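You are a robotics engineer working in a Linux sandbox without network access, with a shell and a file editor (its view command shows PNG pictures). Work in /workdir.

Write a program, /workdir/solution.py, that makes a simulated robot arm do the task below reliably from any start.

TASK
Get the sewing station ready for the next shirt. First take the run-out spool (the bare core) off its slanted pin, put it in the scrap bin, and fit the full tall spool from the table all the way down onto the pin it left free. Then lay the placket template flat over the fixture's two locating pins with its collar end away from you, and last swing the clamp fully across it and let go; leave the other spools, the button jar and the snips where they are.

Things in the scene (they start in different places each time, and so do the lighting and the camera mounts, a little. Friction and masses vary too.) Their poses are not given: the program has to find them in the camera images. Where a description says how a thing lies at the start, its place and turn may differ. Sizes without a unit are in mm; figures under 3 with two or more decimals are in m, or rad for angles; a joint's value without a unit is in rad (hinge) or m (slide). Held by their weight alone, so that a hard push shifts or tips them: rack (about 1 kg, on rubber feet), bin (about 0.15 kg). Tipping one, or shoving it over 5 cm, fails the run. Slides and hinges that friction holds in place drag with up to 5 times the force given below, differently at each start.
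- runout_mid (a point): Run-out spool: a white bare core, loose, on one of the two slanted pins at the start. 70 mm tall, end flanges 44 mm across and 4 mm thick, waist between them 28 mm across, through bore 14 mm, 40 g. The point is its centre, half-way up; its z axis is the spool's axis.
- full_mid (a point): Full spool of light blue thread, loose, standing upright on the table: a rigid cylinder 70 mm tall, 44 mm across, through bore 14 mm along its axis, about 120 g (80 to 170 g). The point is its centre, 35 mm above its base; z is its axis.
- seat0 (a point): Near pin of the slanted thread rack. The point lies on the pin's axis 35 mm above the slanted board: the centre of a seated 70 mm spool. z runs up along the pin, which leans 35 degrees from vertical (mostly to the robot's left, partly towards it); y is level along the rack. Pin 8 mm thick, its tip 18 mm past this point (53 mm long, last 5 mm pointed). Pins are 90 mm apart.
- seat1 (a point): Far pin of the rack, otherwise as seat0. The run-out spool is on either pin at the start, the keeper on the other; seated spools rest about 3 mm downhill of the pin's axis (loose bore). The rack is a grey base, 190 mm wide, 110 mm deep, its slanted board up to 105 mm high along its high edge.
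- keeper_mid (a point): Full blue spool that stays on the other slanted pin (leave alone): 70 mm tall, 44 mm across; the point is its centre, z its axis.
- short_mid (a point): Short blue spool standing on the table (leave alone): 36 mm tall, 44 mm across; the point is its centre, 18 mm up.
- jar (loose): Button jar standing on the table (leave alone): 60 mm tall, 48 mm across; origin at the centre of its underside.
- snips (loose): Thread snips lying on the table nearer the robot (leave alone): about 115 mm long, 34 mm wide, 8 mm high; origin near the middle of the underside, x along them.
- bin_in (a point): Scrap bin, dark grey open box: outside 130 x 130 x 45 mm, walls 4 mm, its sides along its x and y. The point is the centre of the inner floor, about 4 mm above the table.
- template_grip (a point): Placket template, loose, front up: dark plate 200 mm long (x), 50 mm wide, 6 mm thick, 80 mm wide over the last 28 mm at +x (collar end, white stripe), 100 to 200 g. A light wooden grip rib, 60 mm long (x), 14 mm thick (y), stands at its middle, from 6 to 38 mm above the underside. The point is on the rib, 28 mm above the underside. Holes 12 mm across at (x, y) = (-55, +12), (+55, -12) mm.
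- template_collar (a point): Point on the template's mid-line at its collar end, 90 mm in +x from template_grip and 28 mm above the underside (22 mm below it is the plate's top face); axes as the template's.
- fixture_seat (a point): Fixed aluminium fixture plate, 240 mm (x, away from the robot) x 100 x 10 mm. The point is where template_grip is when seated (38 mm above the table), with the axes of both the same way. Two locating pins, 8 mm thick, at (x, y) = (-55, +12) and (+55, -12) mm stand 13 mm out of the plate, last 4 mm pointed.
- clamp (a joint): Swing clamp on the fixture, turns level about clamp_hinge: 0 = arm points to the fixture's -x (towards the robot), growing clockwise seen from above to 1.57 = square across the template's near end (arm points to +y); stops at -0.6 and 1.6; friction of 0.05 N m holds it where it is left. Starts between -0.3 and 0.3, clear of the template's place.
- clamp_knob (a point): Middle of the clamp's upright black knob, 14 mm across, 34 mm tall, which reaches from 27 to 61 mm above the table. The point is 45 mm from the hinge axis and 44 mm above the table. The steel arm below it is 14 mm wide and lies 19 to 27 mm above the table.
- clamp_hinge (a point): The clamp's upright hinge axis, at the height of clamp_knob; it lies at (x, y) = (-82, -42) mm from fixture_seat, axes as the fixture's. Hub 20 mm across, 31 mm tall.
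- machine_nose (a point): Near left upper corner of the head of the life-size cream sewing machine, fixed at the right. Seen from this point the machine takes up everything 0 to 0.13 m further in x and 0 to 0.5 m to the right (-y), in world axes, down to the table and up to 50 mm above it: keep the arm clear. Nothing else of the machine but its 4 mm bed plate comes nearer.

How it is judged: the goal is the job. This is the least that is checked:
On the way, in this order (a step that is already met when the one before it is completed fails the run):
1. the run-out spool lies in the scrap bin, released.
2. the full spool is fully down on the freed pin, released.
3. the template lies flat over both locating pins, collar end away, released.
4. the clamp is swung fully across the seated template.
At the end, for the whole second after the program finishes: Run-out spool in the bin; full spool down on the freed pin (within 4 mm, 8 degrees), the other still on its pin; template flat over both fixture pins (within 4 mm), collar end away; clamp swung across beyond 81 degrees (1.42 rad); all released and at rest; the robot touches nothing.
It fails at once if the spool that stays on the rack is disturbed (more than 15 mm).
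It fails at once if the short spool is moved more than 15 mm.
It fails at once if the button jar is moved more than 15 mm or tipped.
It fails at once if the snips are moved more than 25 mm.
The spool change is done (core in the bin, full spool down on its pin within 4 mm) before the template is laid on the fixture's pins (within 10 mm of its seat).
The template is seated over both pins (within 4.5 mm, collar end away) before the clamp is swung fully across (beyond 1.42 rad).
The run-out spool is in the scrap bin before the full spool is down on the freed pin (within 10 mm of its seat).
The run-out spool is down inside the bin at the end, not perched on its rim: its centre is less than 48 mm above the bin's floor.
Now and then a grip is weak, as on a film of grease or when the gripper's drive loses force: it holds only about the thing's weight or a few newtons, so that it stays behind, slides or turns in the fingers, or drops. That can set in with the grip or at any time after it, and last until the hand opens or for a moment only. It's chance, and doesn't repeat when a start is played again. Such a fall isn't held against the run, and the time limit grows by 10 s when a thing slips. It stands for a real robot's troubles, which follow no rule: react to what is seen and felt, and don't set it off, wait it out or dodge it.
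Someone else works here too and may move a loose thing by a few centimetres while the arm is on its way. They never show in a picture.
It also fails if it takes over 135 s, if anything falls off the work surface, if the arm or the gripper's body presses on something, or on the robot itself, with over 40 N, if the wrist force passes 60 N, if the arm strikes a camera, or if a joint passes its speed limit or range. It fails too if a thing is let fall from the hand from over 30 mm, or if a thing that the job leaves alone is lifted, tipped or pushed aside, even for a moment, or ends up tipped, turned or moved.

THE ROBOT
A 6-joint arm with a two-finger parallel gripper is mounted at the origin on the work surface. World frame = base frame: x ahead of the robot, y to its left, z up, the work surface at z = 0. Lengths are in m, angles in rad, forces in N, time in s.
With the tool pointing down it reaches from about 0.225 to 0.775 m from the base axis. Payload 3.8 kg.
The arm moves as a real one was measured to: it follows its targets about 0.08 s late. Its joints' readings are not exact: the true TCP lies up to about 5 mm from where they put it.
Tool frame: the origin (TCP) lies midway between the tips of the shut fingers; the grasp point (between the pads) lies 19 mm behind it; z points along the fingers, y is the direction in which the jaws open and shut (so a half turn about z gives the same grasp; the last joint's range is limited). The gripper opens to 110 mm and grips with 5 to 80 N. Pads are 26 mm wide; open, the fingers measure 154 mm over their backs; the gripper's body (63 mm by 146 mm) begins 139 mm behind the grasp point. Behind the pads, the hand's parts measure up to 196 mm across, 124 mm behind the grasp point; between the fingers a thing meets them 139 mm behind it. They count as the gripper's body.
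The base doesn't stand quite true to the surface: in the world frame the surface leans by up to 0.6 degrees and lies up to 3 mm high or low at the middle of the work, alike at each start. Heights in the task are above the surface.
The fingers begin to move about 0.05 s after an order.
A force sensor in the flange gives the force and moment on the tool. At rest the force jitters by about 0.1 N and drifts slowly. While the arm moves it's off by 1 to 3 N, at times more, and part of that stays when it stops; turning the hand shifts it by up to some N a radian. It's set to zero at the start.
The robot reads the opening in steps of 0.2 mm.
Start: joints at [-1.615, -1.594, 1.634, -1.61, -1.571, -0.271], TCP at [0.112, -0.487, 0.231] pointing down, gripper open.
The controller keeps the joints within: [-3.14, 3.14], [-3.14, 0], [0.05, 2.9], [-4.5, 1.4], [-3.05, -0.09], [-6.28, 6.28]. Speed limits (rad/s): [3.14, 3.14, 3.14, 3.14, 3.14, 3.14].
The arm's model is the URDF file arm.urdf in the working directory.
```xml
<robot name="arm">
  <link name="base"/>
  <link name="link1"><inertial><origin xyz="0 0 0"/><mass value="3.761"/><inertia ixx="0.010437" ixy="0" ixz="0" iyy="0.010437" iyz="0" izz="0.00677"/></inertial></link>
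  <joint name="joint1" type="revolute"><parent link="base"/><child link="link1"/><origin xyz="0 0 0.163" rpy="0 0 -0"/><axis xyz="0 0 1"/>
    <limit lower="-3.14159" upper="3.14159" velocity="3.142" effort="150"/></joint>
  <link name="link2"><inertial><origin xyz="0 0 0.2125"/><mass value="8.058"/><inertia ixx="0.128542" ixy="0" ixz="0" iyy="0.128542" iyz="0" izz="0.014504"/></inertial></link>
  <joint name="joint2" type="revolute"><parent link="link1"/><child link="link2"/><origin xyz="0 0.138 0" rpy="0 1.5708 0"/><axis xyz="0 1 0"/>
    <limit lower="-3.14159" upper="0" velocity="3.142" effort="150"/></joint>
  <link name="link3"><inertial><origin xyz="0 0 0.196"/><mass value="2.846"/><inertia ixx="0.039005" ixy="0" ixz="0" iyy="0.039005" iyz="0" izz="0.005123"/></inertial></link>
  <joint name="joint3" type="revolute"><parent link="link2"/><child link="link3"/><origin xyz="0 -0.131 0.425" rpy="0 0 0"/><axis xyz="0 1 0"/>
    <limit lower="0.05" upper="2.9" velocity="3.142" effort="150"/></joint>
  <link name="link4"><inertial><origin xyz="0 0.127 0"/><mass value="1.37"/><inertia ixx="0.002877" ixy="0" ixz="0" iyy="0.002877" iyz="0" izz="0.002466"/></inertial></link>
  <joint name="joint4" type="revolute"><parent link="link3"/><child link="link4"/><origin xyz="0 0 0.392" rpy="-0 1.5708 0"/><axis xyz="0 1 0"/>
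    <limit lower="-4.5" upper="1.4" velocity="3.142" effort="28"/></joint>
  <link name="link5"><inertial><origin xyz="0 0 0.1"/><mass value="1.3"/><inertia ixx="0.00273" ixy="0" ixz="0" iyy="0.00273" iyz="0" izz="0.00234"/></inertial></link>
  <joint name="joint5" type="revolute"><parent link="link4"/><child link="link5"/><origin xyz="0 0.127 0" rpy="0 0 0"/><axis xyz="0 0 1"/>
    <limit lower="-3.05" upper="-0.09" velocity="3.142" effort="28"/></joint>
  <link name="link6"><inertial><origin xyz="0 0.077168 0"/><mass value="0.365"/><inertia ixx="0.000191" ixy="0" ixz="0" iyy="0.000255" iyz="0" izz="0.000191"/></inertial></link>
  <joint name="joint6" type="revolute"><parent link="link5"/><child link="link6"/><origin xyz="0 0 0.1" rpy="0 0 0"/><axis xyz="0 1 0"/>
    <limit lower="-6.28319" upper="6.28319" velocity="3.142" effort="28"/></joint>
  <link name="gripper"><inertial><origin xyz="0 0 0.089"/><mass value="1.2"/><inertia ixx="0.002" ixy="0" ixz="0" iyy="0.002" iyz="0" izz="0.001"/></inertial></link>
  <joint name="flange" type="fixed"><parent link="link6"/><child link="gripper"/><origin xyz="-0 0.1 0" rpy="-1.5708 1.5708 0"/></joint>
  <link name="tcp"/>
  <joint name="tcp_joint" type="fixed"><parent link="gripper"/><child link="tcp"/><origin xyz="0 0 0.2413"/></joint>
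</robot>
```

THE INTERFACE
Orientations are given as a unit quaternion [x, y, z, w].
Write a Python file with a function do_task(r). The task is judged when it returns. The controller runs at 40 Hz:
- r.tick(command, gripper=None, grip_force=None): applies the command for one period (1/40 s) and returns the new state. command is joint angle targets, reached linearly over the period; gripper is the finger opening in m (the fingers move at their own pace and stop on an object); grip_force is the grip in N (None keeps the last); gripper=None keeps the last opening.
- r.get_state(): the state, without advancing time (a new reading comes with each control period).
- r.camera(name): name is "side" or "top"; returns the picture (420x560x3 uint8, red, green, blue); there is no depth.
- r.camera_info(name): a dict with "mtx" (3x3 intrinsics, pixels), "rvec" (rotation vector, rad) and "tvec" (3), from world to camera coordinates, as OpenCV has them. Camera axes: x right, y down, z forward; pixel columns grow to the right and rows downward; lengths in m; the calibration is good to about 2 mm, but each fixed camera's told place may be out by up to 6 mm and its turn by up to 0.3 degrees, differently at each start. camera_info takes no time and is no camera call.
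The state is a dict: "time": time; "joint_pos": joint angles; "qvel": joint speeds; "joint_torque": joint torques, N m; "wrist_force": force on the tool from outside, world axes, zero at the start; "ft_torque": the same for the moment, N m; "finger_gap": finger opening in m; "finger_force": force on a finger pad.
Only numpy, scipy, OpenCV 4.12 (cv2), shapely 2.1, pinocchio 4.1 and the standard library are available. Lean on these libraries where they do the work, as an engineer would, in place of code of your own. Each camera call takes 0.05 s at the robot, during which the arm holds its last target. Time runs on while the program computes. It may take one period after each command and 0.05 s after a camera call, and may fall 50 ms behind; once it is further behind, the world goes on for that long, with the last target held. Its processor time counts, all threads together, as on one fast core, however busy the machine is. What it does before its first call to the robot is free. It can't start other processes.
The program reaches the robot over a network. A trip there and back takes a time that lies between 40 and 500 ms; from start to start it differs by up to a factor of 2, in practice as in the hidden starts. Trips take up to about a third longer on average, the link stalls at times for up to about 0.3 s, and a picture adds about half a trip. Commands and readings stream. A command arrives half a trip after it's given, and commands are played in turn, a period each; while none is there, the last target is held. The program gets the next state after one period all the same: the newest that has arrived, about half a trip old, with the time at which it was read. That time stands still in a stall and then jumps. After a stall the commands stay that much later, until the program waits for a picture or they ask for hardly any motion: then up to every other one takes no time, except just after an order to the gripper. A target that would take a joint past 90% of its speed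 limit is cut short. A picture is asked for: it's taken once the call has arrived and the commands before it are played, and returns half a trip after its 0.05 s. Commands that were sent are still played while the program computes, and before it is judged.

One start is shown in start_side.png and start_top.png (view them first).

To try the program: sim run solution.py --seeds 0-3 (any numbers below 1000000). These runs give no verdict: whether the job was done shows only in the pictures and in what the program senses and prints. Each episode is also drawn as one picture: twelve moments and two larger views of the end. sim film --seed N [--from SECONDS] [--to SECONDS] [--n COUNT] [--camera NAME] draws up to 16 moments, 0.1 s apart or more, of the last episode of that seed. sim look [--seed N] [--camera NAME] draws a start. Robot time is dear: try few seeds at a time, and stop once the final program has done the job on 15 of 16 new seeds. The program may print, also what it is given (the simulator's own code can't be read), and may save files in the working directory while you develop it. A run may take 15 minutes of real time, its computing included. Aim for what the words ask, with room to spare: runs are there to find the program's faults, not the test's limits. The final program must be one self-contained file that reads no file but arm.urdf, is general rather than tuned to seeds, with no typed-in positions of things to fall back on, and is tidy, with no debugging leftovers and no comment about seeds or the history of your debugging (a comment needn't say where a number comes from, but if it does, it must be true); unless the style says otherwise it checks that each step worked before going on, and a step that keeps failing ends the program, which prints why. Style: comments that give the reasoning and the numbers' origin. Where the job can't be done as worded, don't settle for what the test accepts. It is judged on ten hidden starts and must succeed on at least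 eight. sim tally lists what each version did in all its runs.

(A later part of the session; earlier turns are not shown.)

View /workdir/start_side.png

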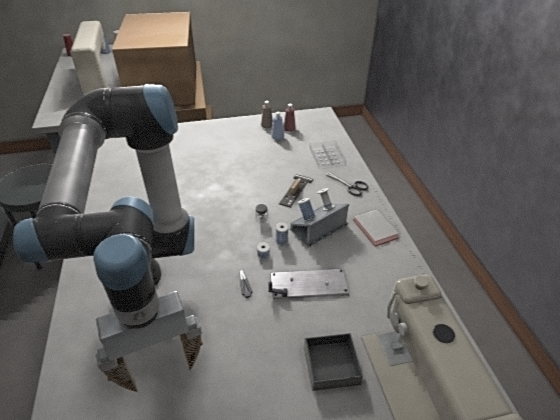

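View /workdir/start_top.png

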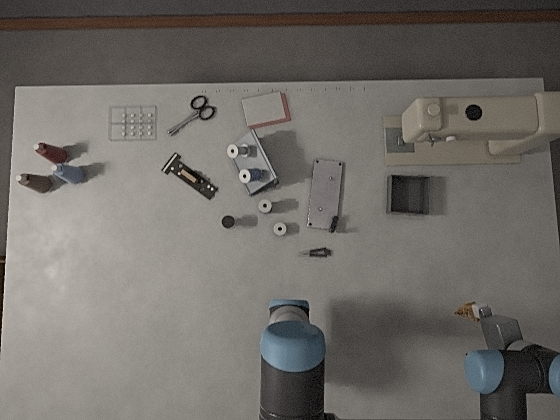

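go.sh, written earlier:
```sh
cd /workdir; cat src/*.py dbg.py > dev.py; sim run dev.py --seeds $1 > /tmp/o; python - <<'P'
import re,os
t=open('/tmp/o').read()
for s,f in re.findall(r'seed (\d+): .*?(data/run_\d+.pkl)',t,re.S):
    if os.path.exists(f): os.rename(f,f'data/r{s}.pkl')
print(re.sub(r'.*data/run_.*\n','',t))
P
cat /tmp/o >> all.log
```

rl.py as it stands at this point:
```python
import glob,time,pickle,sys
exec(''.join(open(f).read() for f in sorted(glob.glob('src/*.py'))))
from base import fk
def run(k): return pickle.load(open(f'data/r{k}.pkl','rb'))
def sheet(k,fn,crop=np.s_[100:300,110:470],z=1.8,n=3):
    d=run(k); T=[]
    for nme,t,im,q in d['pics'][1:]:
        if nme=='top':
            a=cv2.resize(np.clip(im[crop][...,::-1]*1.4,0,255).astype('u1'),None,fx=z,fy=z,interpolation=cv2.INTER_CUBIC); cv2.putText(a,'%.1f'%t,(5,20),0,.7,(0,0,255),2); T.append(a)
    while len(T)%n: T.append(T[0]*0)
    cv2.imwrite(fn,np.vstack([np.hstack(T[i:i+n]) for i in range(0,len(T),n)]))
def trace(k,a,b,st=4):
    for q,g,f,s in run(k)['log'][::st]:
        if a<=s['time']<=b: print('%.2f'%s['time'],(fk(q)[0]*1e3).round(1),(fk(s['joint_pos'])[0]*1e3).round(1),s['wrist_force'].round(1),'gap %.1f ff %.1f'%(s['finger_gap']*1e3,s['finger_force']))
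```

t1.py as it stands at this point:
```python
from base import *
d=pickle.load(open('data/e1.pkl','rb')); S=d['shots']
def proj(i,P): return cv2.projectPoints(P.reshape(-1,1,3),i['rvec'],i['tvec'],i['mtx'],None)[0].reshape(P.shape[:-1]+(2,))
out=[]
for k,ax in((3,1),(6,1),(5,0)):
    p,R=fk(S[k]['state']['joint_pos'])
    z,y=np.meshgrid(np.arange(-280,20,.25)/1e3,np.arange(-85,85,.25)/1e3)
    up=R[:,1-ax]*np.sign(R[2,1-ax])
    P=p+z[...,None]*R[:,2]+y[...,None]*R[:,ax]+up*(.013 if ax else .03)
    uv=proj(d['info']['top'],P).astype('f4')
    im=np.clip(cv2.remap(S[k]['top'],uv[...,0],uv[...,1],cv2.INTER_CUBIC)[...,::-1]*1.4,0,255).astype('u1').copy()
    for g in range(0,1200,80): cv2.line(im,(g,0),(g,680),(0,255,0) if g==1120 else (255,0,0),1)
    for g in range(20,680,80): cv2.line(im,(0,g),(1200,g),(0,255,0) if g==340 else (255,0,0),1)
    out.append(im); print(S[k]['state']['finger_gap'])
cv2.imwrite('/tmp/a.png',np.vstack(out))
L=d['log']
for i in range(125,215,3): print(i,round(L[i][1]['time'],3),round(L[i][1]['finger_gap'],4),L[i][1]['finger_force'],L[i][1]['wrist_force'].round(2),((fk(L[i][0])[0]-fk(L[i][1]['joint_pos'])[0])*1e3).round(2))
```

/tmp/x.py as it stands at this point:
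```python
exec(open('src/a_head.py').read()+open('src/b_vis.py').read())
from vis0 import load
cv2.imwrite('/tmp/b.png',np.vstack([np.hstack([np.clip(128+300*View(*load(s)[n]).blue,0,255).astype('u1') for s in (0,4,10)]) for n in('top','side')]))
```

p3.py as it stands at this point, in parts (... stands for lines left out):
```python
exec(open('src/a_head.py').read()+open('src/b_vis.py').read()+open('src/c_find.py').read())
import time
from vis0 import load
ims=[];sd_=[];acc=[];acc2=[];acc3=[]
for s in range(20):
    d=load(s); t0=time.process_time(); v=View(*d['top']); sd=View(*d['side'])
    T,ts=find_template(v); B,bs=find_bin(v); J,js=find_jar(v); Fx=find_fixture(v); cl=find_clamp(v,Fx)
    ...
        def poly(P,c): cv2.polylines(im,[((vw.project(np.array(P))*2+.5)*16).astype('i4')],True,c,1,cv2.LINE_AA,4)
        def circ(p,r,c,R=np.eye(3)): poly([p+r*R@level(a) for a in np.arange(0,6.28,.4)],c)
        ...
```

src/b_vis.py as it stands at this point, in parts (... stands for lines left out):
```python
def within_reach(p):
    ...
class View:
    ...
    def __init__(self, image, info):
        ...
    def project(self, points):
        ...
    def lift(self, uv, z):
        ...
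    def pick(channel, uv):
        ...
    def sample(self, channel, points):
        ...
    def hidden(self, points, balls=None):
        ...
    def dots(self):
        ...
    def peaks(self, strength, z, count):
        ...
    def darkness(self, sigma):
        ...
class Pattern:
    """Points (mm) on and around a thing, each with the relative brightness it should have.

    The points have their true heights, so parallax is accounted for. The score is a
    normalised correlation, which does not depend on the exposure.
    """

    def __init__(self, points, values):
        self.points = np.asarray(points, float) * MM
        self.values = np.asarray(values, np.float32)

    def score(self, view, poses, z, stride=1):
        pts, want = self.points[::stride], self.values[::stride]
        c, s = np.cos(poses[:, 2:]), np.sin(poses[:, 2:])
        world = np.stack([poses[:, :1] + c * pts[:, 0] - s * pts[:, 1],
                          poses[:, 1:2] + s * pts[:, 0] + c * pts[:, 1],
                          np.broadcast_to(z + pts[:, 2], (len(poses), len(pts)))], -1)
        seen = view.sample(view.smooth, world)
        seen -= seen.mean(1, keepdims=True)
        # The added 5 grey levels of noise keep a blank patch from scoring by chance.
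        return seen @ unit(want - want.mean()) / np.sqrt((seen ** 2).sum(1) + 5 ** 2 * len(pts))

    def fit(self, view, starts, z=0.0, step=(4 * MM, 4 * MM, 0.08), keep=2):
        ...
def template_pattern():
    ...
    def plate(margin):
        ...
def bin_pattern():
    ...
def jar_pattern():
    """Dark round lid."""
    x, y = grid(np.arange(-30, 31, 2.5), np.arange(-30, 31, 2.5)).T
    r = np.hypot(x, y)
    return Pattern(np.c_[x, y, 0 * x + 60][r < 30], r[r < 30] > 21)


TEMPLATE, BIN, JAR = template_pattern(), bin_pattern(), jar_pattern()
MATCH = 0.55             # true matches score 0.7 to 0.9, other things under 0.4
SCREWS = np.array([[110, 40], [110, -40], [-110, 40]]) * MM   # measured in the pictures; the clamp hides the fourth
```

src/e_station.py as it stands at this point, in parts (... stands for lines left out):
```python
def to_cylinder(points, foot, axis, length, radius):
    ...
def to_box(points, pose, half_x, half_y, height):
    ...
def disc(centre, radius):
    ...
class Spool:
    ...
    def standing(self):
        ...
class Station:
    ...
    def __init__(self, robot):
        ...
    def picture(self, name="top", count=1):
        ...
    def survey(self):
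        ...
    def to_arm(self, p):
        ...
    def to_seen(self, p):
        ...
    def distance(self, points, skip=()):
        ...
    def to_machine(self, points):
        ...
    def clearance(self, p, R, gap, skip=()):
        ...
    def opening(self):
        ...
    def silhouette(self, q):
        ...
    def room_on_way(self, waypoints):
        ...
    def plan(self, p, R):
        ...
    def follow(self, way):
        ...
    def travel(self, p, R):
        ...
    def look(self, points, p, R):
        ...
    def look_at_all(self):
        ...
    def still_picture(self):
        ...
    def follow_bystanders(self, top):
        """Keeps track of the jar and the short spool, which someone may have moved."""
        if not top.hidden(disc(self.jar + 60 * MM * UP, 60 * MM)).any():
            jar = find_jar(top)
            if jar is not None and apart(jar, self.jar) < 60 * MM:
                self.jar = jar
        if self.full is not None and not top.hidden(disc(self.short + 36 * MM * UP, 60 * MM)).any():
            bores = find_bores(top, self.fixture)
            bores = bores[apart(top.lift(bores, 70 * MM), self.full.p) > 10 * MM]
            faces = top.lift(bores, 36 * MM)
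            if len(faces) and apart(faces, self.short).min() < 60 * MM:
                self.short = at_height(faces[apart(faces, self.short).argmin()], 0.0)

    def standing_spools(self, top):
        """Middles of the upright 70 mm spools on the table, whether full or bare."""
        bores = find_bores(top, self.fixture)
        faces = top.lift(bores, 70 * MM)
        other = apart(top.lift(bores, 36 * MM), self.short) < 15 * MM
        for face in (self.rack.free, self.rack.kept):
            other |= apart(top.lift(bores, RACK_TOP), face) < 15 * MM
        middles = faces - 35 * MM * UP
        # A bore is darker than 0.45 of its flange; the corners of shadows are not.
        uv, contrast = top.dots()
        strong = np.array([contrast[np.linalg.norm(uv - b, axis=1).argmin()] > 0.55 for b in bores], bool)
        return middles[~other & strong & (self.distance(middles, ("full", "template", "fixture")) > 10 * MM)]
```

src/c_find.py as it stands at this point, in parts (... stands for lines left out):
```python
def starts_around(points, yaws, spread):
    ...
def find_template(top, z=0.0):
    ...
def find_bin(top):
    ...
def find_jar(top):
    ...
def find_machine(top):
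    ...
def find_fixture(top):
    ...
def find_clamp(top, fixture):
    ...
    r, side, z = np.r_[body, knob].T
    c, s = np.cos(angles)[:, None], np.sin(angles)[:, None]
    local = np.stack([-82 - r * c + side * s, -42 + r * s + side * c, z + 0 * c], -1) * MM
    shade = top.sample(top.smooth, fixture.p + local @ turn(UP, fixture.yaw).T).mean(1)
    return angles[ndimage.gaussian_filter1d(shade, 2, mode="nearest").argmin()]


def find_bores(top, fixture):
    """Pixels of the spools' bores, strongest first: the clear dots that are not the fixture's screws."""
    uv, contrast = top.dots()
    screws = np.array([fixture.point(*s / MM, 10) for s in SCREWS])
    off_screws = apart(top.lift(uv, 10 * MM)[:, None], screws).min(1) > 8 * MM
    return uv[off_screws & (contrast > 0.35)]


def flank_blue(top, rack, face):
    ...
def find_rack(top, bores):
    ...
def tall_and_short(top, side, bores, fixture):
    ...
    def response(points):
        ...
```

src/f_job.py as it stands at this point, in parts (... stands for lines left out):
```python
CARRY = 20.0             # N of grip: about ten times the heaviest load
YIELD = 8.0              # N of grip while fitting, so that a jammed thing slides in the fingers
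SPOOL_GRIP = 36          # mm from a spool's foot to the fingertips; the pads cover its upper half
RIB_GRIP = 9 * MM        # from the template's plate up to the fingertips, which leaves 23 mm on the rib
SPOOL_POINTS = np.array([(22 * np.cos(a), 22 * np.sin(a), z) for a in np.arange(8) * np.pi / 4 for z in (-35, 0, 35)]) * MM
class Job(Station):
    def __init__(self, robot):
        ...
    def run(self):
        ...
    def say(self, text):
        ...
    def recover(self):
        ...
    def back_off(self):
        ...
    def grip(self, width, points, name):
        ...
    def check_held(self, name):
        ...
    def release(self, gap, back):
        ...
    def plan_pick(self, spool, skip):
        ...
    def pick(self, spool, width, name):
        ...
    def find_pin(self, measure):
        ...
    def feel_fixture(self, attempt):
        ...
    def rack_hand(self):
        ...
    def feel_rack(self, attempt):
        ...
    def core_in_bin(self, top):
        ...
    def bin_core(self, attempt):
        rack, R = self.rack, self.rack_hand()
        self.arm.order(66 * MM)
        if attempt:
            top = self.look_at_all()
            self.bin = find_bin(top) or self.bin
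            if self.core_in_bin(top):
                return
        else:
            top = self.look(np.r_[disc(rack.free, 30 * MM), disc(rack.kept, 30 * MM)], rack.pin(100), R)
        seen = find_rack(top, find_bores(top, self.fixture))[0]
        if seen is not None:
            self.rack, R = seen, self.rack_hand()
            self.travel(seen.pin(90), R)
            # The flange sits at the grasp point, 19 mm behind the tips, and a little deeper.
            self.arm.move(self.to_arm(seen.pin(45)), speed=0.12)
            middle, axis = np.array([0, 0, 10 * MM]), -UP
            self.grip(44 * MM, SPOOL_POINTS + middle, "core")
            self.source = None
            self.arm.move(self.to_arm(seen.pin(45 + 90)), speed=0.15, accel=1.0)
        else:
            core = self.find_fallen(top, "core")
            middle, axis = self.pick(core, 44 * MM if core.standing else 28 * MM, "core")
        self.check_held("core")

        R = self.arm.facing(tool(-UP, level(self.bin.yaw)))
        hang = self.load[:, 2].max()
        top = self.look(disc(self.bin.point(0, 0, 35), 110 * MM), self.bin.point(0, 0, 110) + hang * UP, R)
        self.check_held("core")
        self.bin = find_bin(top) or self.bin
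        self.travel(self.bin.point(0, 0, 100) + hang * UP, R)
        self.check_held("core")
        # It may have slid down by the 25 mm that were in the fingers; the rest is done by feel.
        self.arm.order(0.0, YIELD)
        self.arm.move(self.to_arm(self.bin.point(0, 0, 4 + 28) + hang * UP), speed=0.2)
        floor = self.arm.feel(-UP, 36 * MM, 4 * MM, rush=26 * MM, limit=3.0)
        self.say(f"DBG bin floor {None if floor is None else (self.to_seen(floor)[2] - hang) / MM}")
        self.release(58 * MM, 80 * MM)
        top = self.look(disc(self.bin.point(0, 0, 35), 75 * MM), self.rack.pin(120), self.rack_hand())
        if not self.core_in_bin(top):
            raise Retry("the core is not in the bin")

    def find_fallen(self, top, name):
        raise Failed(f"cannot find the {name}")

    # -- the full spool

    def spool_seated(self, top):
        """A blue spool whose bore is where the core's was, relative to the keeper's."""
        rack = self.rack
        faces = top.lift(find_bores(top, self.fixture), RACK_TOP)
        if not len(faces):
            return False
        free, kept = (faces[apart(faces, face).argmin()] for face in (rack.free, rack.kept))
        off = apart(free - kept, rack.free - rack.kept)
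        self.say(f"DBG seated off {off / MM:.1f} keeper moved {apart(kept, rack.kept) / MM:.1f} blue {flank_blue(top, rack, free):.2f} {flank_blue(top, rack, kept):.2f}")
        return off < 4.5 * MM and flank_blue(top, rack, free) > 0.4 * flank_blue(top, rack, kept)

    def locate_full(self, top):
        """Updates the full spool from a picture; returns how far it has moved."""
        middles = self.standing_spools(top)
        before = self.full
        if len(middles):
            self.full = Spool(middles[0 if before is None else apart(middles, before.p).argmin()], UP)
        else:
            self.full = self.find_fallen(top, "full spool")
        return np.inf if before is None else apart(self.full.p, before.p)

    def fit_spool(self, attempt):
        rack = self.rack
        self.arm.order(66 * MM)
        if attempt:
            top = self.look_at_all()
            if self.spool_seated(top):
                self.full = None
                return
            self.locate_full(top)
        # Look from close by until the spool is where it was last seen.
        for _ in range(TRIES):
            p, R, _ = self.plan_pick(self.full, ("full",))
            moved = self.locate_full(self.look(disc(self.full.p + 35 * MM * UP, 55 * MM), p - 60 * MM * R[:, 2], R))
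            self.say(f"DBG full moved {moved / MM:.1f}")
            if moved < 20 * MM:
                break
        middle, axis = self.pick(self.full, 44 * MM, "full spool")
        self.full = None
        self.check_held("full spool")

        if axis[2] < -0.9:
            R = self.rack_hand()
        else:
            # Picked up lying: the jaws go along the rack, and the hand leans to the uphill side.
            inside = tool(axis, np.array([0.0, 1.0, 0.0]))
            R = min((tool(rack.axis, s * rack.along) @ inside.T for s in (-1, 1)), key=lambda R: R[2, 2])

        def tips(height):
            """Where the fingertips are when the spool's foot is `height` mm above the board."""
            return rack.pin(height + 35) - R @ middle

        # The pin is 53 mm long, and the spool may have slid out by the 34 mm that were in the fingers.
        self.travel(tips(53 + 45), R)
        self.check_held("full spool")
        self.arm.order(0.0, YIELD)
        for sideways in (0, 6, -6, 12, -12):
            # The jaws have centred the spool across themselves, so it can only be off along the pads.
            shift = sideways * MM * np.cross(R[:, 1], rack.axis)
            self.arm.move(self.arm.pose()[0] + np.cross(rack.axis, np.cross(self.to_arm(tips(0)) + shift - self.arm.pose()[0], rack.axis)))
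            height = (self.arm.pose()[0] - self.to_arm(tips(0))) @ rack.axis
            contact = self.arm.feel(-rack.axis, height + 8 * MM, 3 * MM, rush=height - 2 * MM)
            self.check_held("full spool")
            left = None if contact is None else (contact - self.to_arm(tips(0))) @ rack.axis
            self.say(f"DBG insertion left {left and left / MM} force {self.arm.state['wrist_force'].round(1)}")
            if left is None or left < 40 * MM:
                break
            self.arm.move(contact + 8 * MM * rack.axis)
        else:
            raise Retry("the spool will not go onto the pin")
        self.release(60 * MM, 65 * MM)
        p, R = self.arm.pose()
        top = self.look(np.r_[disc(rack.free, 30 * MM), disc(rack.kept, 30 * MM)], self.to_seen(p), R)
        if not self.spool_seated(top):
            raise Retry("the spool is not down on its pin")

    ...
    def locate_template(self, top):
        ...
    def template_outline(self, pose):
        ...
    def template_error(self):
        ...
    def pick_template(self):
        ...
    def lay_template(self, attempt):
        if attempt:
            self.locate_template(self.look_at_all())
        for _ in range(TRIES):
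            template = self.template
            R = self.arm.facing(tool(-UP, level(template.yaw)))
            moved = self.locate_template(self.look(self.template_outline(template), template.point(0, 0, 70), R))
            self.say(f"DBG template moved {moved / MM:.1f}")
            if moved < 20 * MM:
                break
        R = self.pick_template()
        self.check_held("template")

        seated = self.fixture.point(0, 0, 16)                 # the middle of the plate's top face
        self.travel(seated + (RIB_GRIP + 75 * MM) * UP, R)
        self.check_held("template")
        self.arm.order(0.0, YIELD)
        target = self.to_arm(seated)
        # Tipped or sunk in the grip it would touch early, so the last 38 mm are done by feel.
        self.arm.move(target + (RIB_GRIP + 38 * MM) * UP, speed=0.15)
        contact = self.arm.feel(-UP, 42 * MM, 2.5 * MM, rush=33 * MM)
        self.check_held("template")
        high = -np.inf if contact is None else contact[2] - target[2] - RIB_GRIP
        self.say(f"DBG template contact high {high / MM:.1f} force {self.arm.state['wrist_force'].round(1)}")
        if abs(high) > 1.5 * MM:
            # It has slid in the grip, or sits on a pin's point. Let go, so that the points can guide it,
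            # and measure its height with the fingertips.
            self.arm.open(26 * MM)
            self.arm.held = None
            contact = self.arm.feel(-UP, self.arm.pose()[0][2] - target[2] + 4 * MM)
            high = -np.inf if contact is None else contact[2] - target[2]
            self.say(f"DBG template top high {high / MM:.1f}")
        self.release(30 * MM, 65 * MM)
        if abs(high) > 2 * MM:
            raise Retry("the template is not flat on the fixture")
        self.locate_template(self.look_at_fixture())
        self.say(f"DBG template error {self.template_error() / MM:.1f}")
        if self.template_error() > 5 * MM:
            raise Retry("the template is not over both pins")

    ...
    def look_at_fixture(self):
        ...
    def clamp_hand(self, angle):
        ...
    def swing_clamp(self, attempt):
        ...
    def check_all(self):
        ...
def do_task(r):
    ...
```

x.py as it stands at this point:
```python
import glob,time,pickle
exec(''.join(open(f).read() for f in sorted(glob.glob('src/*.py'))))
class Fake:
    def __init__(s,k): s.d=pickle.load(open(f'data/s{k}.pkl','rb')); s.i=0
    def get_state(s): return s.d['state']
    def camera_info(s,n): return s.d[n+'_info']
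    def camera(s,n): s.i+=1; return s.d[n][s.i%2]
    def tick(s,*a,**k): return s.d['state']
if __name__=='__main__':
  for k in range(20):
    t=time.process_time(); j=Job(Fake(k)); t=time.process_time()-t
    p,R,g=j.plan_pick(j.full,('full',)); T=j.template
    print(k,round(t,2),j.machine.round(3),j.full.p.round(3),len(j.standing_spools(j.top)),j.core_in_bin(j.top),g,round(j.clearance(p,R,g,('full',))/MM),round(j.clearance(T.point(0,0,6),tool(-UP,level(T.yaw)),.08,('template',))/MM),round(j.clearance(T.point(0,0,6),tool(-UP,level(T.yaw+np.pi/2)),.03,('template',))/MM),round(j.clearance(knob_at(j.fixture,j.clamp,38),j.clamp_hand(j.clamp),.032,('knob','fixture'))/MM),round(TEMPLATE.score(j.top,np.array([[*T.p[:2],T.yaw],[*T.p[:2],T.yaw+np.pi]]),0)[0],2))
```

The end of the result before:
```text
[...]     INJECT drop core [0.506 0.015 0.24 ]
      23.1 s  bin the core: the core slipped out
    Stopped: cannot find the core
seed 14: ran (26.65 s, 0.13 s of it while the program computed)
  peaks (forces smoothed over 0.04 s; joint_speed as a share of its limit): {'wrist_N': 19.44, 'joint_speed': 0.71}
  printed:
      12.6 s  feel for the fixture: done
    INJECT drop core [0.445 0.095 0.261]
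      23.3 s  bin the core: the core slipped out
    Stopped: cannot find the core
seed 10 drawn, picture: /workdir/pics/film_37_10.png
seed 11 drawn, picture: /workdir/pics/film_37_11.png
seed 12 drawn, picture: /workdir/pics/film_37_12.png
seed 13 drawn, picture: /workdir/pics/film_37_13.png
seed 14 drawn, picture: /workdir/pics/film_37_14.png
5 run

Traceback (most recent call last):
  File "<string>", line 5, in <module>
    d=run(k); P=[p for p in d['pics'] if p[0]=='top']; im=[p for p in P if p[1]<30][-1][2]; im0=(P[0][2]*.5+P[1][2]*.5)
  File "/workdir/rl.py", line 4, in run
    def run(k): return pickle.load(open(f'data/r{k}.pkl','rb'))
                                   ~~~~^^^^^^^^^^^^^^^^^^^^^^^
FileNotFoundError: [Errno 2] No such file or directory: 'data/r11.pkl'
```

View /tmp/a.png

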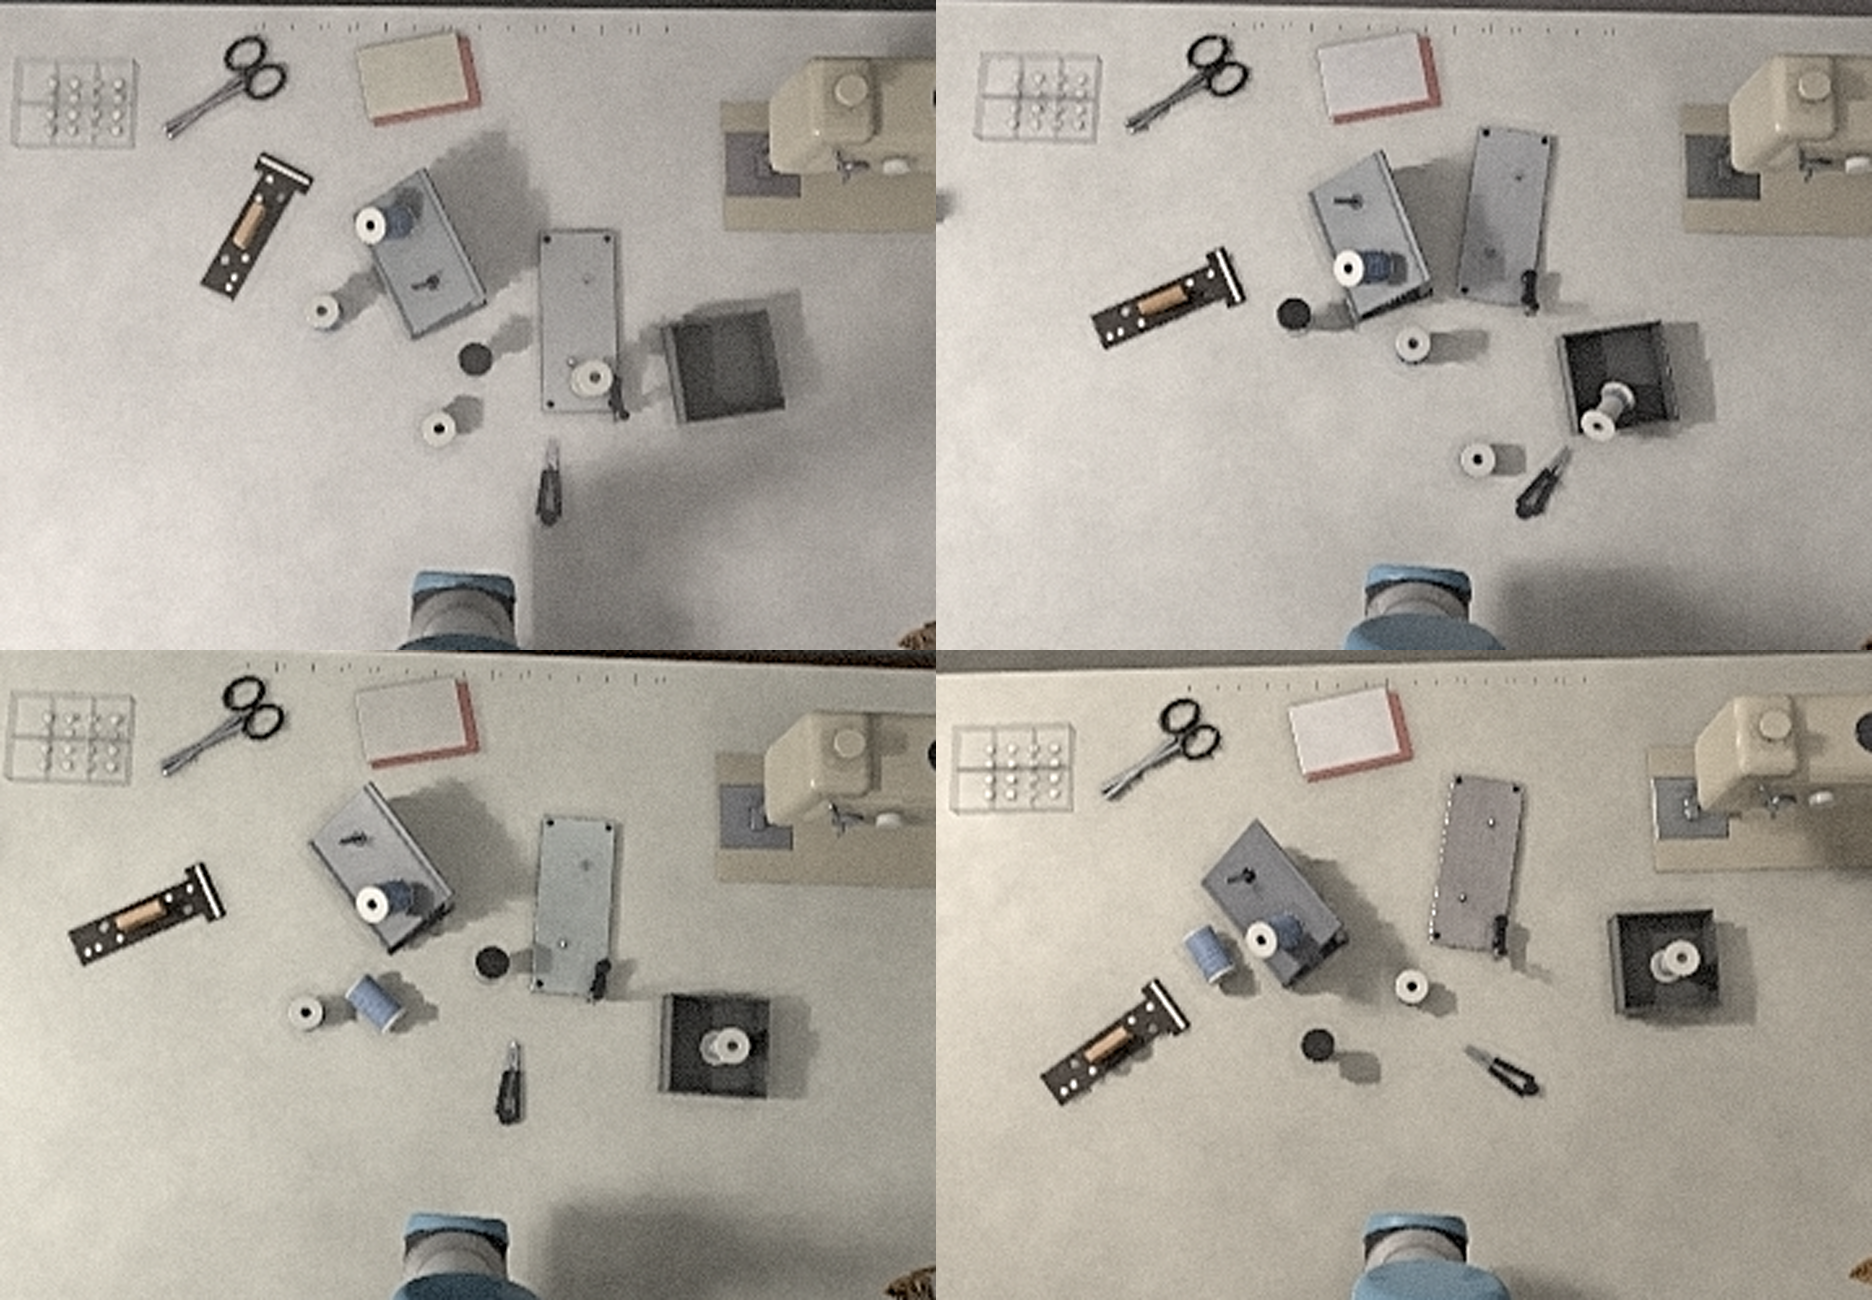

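```bash
cd /workdir; mv data/r10.pkl data/r11.pkl; sed -i "s/r'seed (\\\\d+): .\*?(data/r'seed (\\\\d+): ran.*?(data/" go.sh; cat go.sh | grep findall; python -c "
from rl import *
T=[];D=[]
for k in range(11,15):
    d=run(k); P=[p for p in d['pics'] if p[0]=='top']; im=[p for p in P if p[1]<28][-1][2]; im0=(P[0][2]*.5+P[1][2]*.5)
    f=lambda im:cv2.resize(np.clip(im[120:320,150:450,::-1],0,255).astype('u1'),None,fx=2.6,fy=2.6,interpolation=cv2.INTER_CUBIC)
    T.append(np.hstack([f(im*1.4),f(128+2*(im-im0))]))
    v=View(im,d['info']['top']); uv,c=v.dots(); print(k,[(tuple(u.round()),round(x,2)) for u,x in zip(uv[:8].tolist() and uv[:8],c[:8].tolist())].__repr__().replace('np.float64',''))
    __import__('shutil').copy(f'data/r{k}.pkl',f'data/rdrop{k}.pkl')
for k in (6,8,9): __import__('shutil').copy(f'data/r{k}.pkl',f'data/rdrop{k}.pkl')
cv2.imwrite('/tmp/a.png',np.vstack(T))
"
```

View /tmp/a.png

```text
for s,f in re.findall(r'seed (\d+): ran.*?(data/run_\d+.pkl)',t,re.S):
11 [(((307.0), (239.0)), 0.89), (((296.0), (211.0)), 0.79), (((209.0), (213.0)), 0.77), (((357.0), (191.0)), 0.55), (((350.0), (254.0)), 0.44), (((217.0), (185.0)), 0.41), (((379.0), (194.0)), 0.39), (((209.0), (186.0)), 0.33)]
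12 [(((287.0), (222.0)), 0.84), (((228.0), (181.0)), 0.79), (((303.0), (240.0)), 0.71), (((357.0), (169.0)), 0.52), (((233.0), (157.0)), 0.51), (((334.0), (171.0)), 0.42), (((342.0), (233.0)), 0.41), (((318.0), (156.0)), 0.35)]
13 [(((257.0), (227.0)), 0.84), (((278.0), (226.0)), 0.81), (((225.0), (168.0)), 0.73), (((306.0), (184.0)), 0.49), (((249.0), (192.0)), 0.44), (((316.0), (124.0)), 0.43), (((338.0), (128.0)), 0.43), (((177.0), (169.0)), 0.23)]
14 [(((212.0), (231.0)), 0.86), (((200.0), (180.0)), 0.83), (((279.0), (199.0)), 0.78), (((329.0), (203.0)), 0.57), (((231.0), (197.0)), 0.55), (((333.0), (142.0)), 0.54), (((356.0), (144.0)), 0.54), (((415.0), (152.0)), 0.33)]
```

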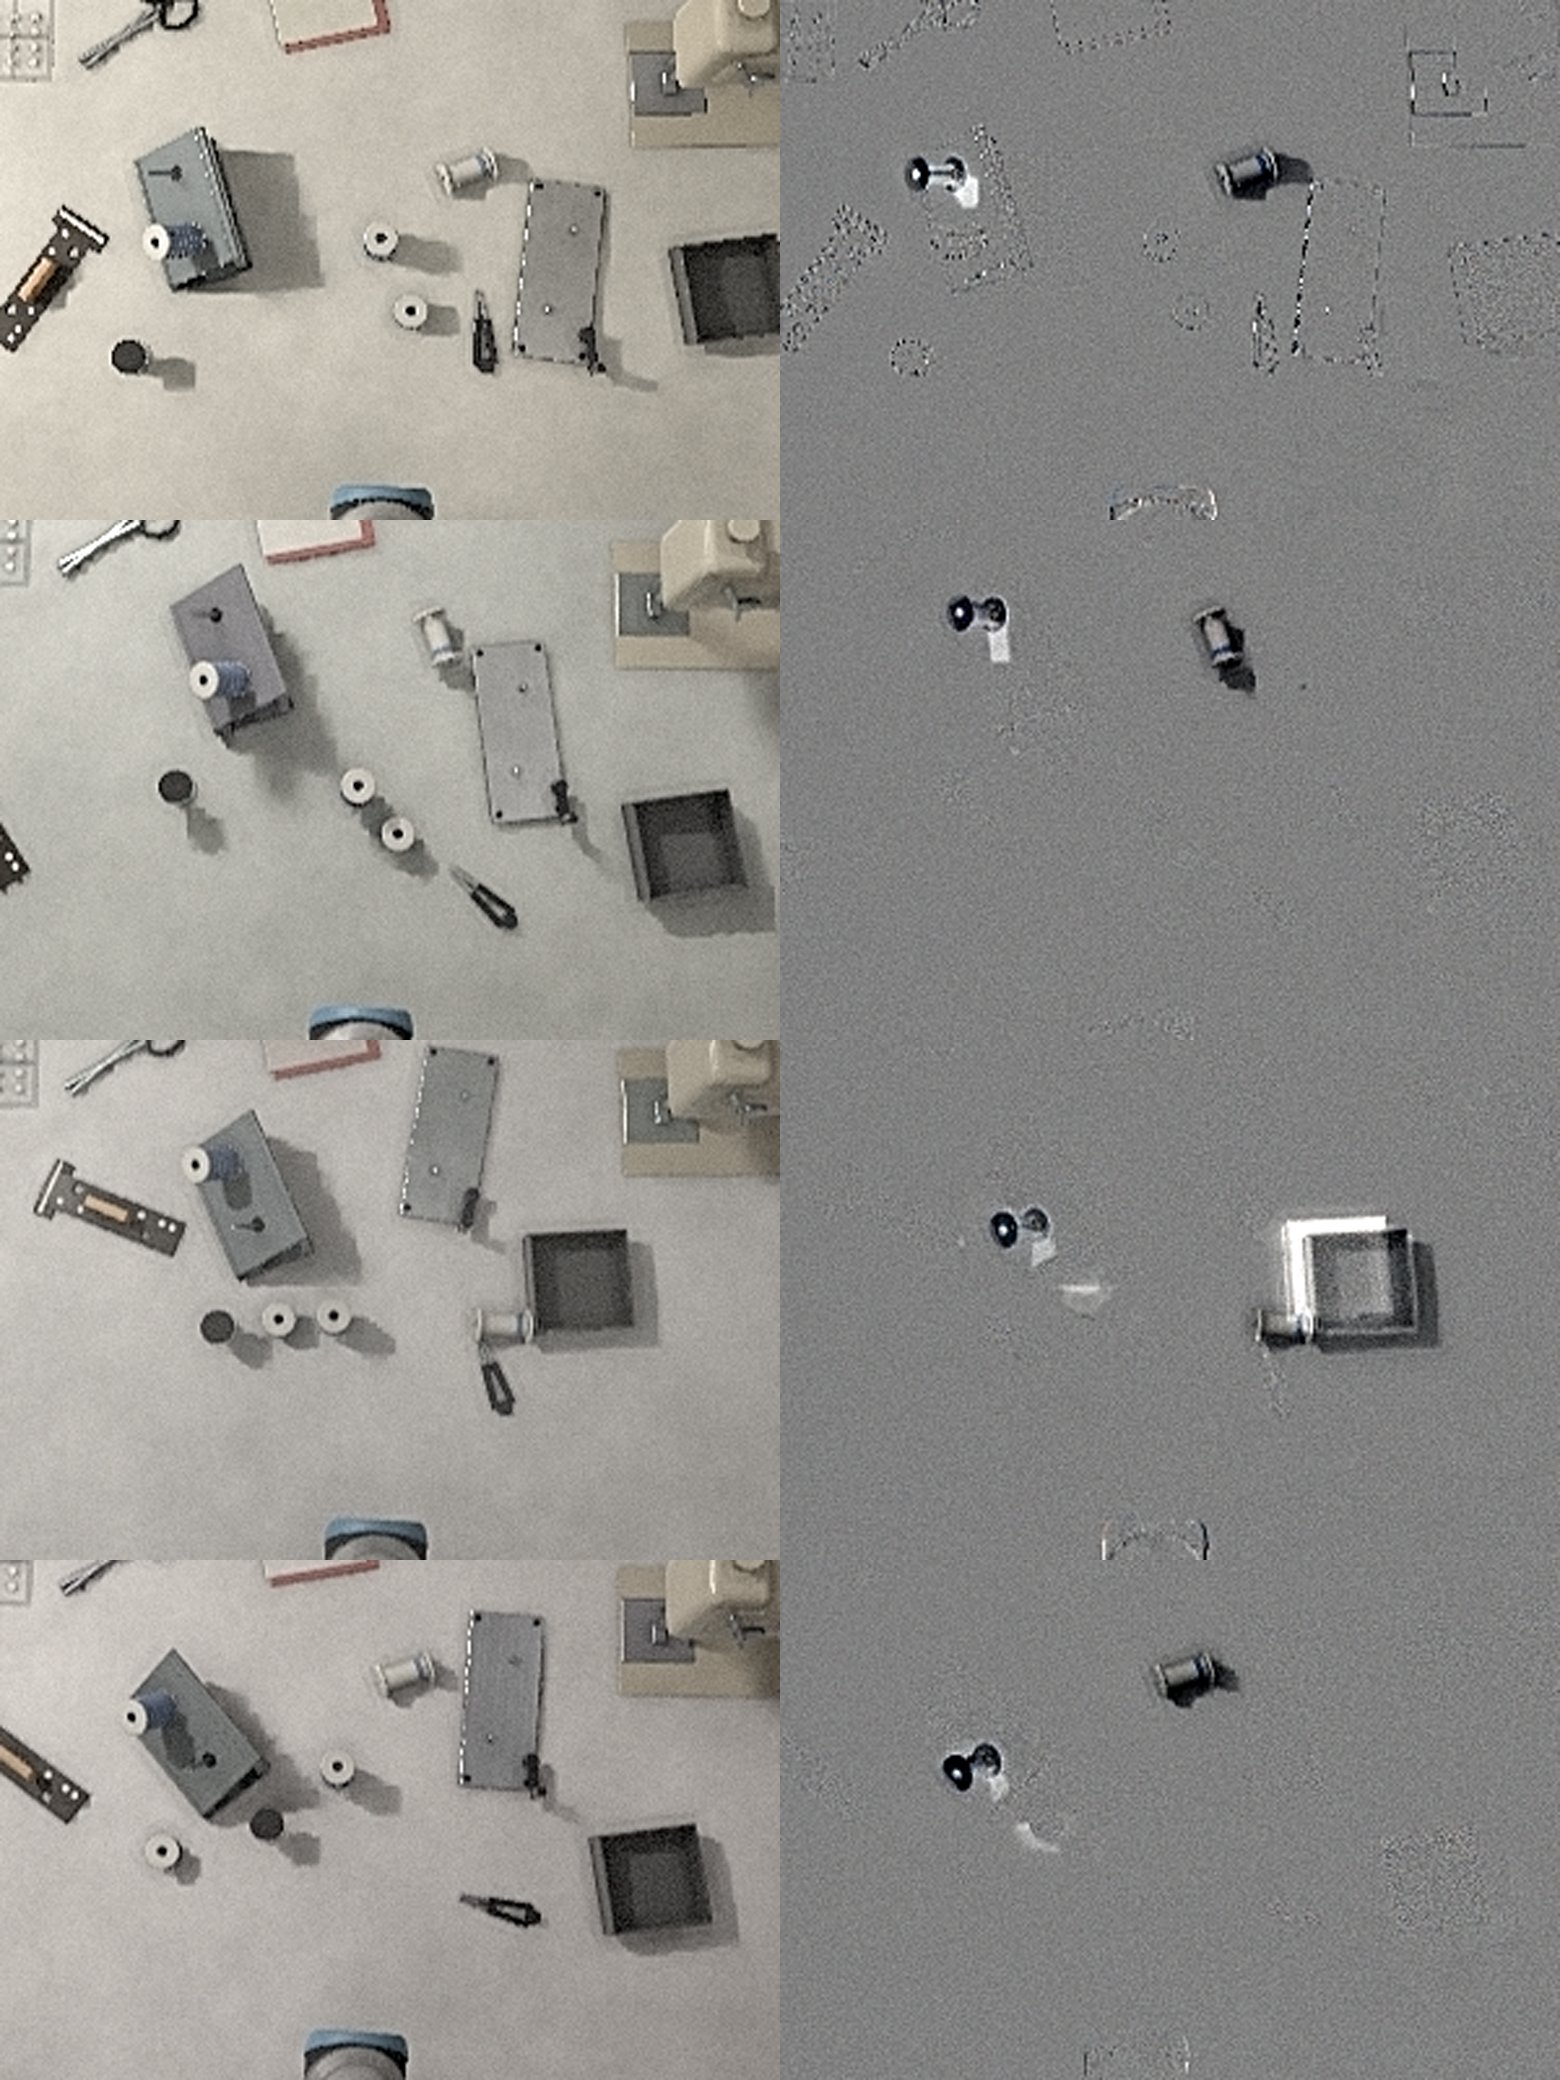

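```bash
cd /workdir; cat > ed.py <<'E'
def sub(fn,a,b,new):
    s=open(fn).read(); i=s.index(a); j=s.index(b,i) if b else len(s); open(fn,'w').write(s[:i]+new+s[j:])
def rep(fn,a,b):
    s=open(fn).read(); assert a in s,a; open(fn,'w').write(s.replace(a,b))
H='src/a_head.py';V='src/b_vis.py';C='src/c_find.py';A='src/d_arm.py'; S='src/e_station.py'; J='src/f_job.py'
E
python - <<'E'
exec(open('ed.py').read())
rep(V,'''    def __init__(self, points, values):
''','''    def __init__(self, points, values, channel=lambda view: view.smooth):
        self.channel = channel
''')
rep(V,"view.sample(view.smooth, world)","view.sample(self.channel(view), world)")
rep(V,'''TEMPLATE, BIN, JAR = template_pattern(), bin_pattern(), jar_pattern()
''','''def lying_spool_pattern():
    """The blue thread between the flanges, in the colour picture scaled to grey levels."""
    x, y = grid(np.arange(-42, 43, 3), np.arange(-30, 31, 3)).T
    return Pattern(np.c_[x, y, 0 * x + 25], (abs(x) < 31) & (abs(y) < 21), lambda view: 255 * view.blue)


def lying_core_pattern():
    """White on a pale table it shows by its shading: lit on top, dark beside the waist and at a band of thread."""
    x, y = grid(np.arange(-34, 35, 2), np.arange(-18, 19, 2)).T
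    value = np.sqrt(np.clip(1 - (y / 16) ** 2, 0, 1))
    value[abs(x - 22) < 3] *= 0.3
    value[abs(x) > 31] = 0.8
    return Pattern(np.c_[x, y, 0 * x + 30], value)


TEMPLATE, BIN, JAR = template_pattern(), bin_pattern(), jar_pattern()
LYING_SPOOL, LYING_CORE = lying_spool_pattern(), lying_core_pattern()
''')
sub(S,"    def standing_spools",None,'''    def ground(self, p):
        """Height of what a thing at p rests on."""
        if to_box(at_height(p, 0.0), self.fixture, 125, 55, 10) < MM:
            return 10 * MM
        return 6 * MM if self.template and to_box(at_height(p, 0.0), self.template, 105, 30, 6) < MM else 0.0

    def on_free_table(self, middles):
        """Could a loose spool's middle be there, or is the place taken by something else?"""
        return self.distance(middles, ("full", "template", "fixture")) > 10 * MM

    def standing_spools(self, top):
        """The upright 70 mm spools, full or bare, that are neither on the rack nor in the bin."""
        spools = []
        # An upright spool's bore has a contrast of 0.6 to 0.9; corners of shadows stay under 0.5.
        for bore in find_bores(top, self.fixture, 0.52):
            ground = self.ground(top.lift(bore, 70 * MM))
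            middle = top.lift(bore, ground + 70 * MM) - 35 * MM * UP
            if self.on_free_table(middle) and apart(top.lift(bore, RACK_TOP), self.rack.kept) > 15 * MM:
                spools.append(Spool(middle, UP))
        return spools

    def lying(self, top, pattern, strength):
        """The best match of a lying spool's pattern at the peaks of `strength`, or None."""
        places = top.peaks(cv2.GaussianBlur(strength, (0, 0), 4), 22 * MM, 12)
        best = (MATCH, None)
        for place in places[self.distance(places, ("full", "template", "fixture", "bin")) > 5 * MM]:
            starts = starts_around([place], np.arange(0, 2 * np.pi, 0.26), np.arange(-24, 25, 6) * MM)
            pose, score = pattern.fit(top, starts, self.ground(place), keep=4)
            middle = pose.point(0, 0, 22)
            if score > best[0] and self.on_free_table(middle):
                best = (score, Spool(middle, level(pose.yaw)))
            print("DBG lying", place.round(3), round(score, 2))
        return best[1]

    def locate_full(self, top):
        """Updates the full spool from a picture; returns how far it has moved."""
        before, standing = self.full, self.standing_spools(top)
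        if standing:
            self.full = min(standing, key=lambda s: apart(s.p, before.p) if before else 0)
        else:
            self.full = self.lying(top, LYING_SPOOL, top.blue)
        if self.full is None:
            raise Retry("cannot see the full spool")
        return apart(self.full.p, before.p) if before else np.inf

    def fallen_core(self, top):
        """The core on the table, in a picture from the start pose: it is where the first picture differs."""
        standing = sorted(self.standing_spools(top), key=lambda s: apart(s.p, self.full.p))
        core = standing[1] if len(standing) > 1 else self.lying(top, LYING_CORE, abs(top.log - self.top.log))
        if core is None:
            raise Retry("cannot see the core")
        return core
''')
rep(C,"def find_bores(top, fixture):","def find_bores(top, fixture, least=0.35):")
rep(C,"(contrast > 0.35)","(contrast > least)")
rep(S,'''        if self.full is not None and not top''','''        if self.ground(self.template.p) < 10 * MM if self.template else False:
            pass
        if self.full is not None and not top''') if 0 else None
sub(J,"    def find_fallen","    # -- the full","")
sub(J,"    def locate_full","    def fit_spool","")
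sub(J,"        seen = find_rack(top","            self.rack, R = seen",'''        seen = find_rack(top, find_bores(top, self.fixture))[0]
        # The foot of the bare pin is a dark dot too, but not where the core's bore was.
        if seen and apart(seen.free - seen.kept, rack.free - rack.kept) < 8 * MM:
''')
sub(J,"            core = self.find_fallen","            middle, axis = self.pick(core",'''            if not attempt:
                raise Retry("cannot see the core on its pin")
            core = self.fallen_core(top)
            for _ in range(TRIES):                            # it may still be rolling
                before, core = core, self.fallen_core(self.picture(count=2))
                if apart(core.p, before.p) < 4 * MM:
                    break
''')
rep(J,'''            if moved < 20 * MM:
                break
        middle, axis''','''            if moved < (20 * MM if self.full.standing else 4 * MM):      # lying, it may still be rolling
                break
        middle, axis''')
rep(J,"        # Look from close by until the spool is where it was last seen.","        # Look from close by, and again if the spool has moved far enough to be half hidden.")
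E
cat > y3.py <<'E'
from rl import *
exec(open('x.py').read().split("if __name__")[0])
T=[]
for k in (6,8,9,11,12,13,14):
    d=run('drop%d'%k); P=[p for p in d['pics'] if p[0]=='top']; p=P[-1] if k<10 else [p for p in P if p[1]<28][-1]
    j=Job(Fake(k)); v=View(p[2],d['info']['top']); v.arm=j.silhouette(p[3]); j.bin=find_bin(v); t=time.process_time()
    try:
        if k in (8,9): j.full=None; j.locate_full(v); s=j.full
        else: s=j.fallen_core(v)
    except Retry as e: print(k,e); continue
    print(k,s,time.process_time()-t)
    im=cv2.resize(np.clip(p[2][...,::-1]*1.3,0,255).astype('u1'),None,fx=6,fy=6,interpolation=cv2.INTER_CUBIC)
    side=np.cross(UP,s.axis) if not s.standing else level(0)
    cv2.polylines(im,[(v.project(np.array([s.p+a*.035*s.axis+b*.022*side for a,b in((1,1),(1,-1),(-1,-1),(-1,1))]))*6+2.5).astype('i4')],True,(0,0,255))
    u,w=(v.project(s.p)*6).astype(int); T.append(im[w-120:w+120,u-120:u+120])
cv2.imwrite('/tmp/a.png',np.hstack(T))
E
python y3.py
```

View /tmp/a.png

```text
DBG lying [ 0.403 -0.296  0.022] 0.44
DBG lying [ 0.47  -0.284  0.022] 0.45
DBG lying [ 0.432 -0.198  0.022] 0.42
DBG lying [ 0.411 -0.426  0.022] 0.5
DBG lying [ 0.5   -0.408  0.022] 0.37
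DBG lying [ 0.267 -0.129  0.022] 0.45
DBG lying [0.633 0.255 0.022] 0.62
DBG lying [0.658 0.249 0.022] 0.61
DBG lying [ 0.476 -0.465  0.022] 0.37
DBG lying [0.841 0.283 0.022] 0.55
6 Spool(p=array([0.61480398, 0.27470662, 0.028     ]), axis=array([-0.94053563,  0.33969505,  0.        ])) 0.4194825609999999
DBG lying [0.455 0.098 0.022] 0.88
DBG lying [ 0.555 -0.155  0.022] 0.25
DBG lying [ 0.63  -0.162  0.022] 0.27
DBG lying [ 0.511 -0.18   0.022] 0.41
DBG lying [ 0.372 -0.394  0.022] 0.41
DBG lying [ 0.445 -0.329  0.022] 0.38
DBG lying [ 0.377 -0.322  0.022] 0.31
DBG lying [ 0.447 -0.399  0.022] 0.41
DBG lying [0.823 0.302 0.022] 0.42
8 Spool(p=array([0.45493927, 0.09600233, 0.022     ]), axis=array([-0.64221848, -0.76652164,  0.        ])) 0.32368063999999985
DBG lying [0.542 0.249 0.022] 0.88
DBG lying [ 0.541 -0.329  0.022] 0.39
DBG lying [ 0.482 -0.322  0.022] 0.37
DBG lying [ 0.473 -0.391  0.022] 0.41
DBG lying [ 0.474 -0.36   0.022] 0.41
DBG lying [0.854 0.083 0.022] 0.36
DBG lying [ 0.568 -0.124  0.022] 0.36
DBG lying [ 0.719 -0.131  0.022] 0.3
DBG lying [0.826 0.312 0.022] 0.38
DBG lying [0.779 0.373 0.022] 0.32
9 Spool(p=array([0.54289437, 0.250282  , 0.022     ]), axis=array([0.84190098, 0.53963205, 0.        ])) 0.3450072670000002
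DBG lying [ 0.581 -0.149  0.022] 0.53
DBG lying [0.841 0.273 0.022] 0.61
DBG lying [ 0.362 -0.151  0.022] 0.64
DBG lying [ 0.474 -0.43   0.022] 0.46
DBG lying [ 0.491 -0.514  0.022] 0.49
DBG lying [0.448 0.422 0.022] 0.56
DBG lying [ 0.377 -0.442  0.022] 0.4
DBG lying [0.515 0.372 0.022] 0.53
DBG lying [ 0.344 -0.29   0.022] 0.42
11 Spool(p=array([ 0.37482509, -0.17705441,  0.022     ]), axis=array([-0.98322797, -0.18238082,  0.        ])) 0.35778655400000003
DBG lying [ 0.631 -0.134  0.022] 0.52
DBG lying [ 0.441 -0.476  0.022] 0.41
DBG lying [0.389 0.473 0.022] 0.63
DBG lying [ 0.43  -0.393  0.022] 0.47
DBG lying [ 0.345 -0.4    0.022] 0.39
DBG lying [0.469 0.524 0.022] 0.64
DBG lying [ 0.321 -0.175  0.022] 0.54
DBG lying [ 0.45  -0.276  0.022] 0.51
12 Spool(p=array([0.43074997, 0.4978496 , 0.028     ]), axis=array([-0.81769131, -0.57565695,  0.        ])) 0.3061448819999999
DBG lying [ 0.56  -0.214  0.022] 0.47
DBG lying [ 0.57  -0.298  0.022] 0.48
DBG lying [ 0.497 -0.212  0.022] 0.46
DBG lying [ 0.548 -0.339  0.022] 0.48
DBG lying [ 0.454 -0.349  0.022] 0.32
DBG lying [0.489 0.075 0.022] 0.45
DBG lying [0.579 0.301 0.022] 0.59
DBG lying [0.558 0.256 0.022] 0.49
13 Spool(p=array([0.59243226, 0.32874582, 0.028     ]), axis=array([-0.39161763, -0.92012805,  0.        ])) 0.29357765999999996
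DBG lying [ 0.635 -0.077  0.022] 0.6
DBG lying [ 0.423 -0.341  0.022] 0.45
DBG lying [ 0.438 -0.424  0.022] 0.43
DBG lying [ 0.335 -0.358  0.022] 0.44
DBG lying [ 0.341 -0.197  0.022] 0.54
DBG lying [ 0.517 -0.238  0.022] 0.39
DBG lying [0.844 0.285 0.022] 0.63
DBG lying [0.491 0.411 0.022] 0.58
14 Spool(p=array([0.85785221, 0.2939578 , 0.022     ]), axis=array([-0.77341044,  0.63390559,  0.        ])) 0.3129930590000001
```

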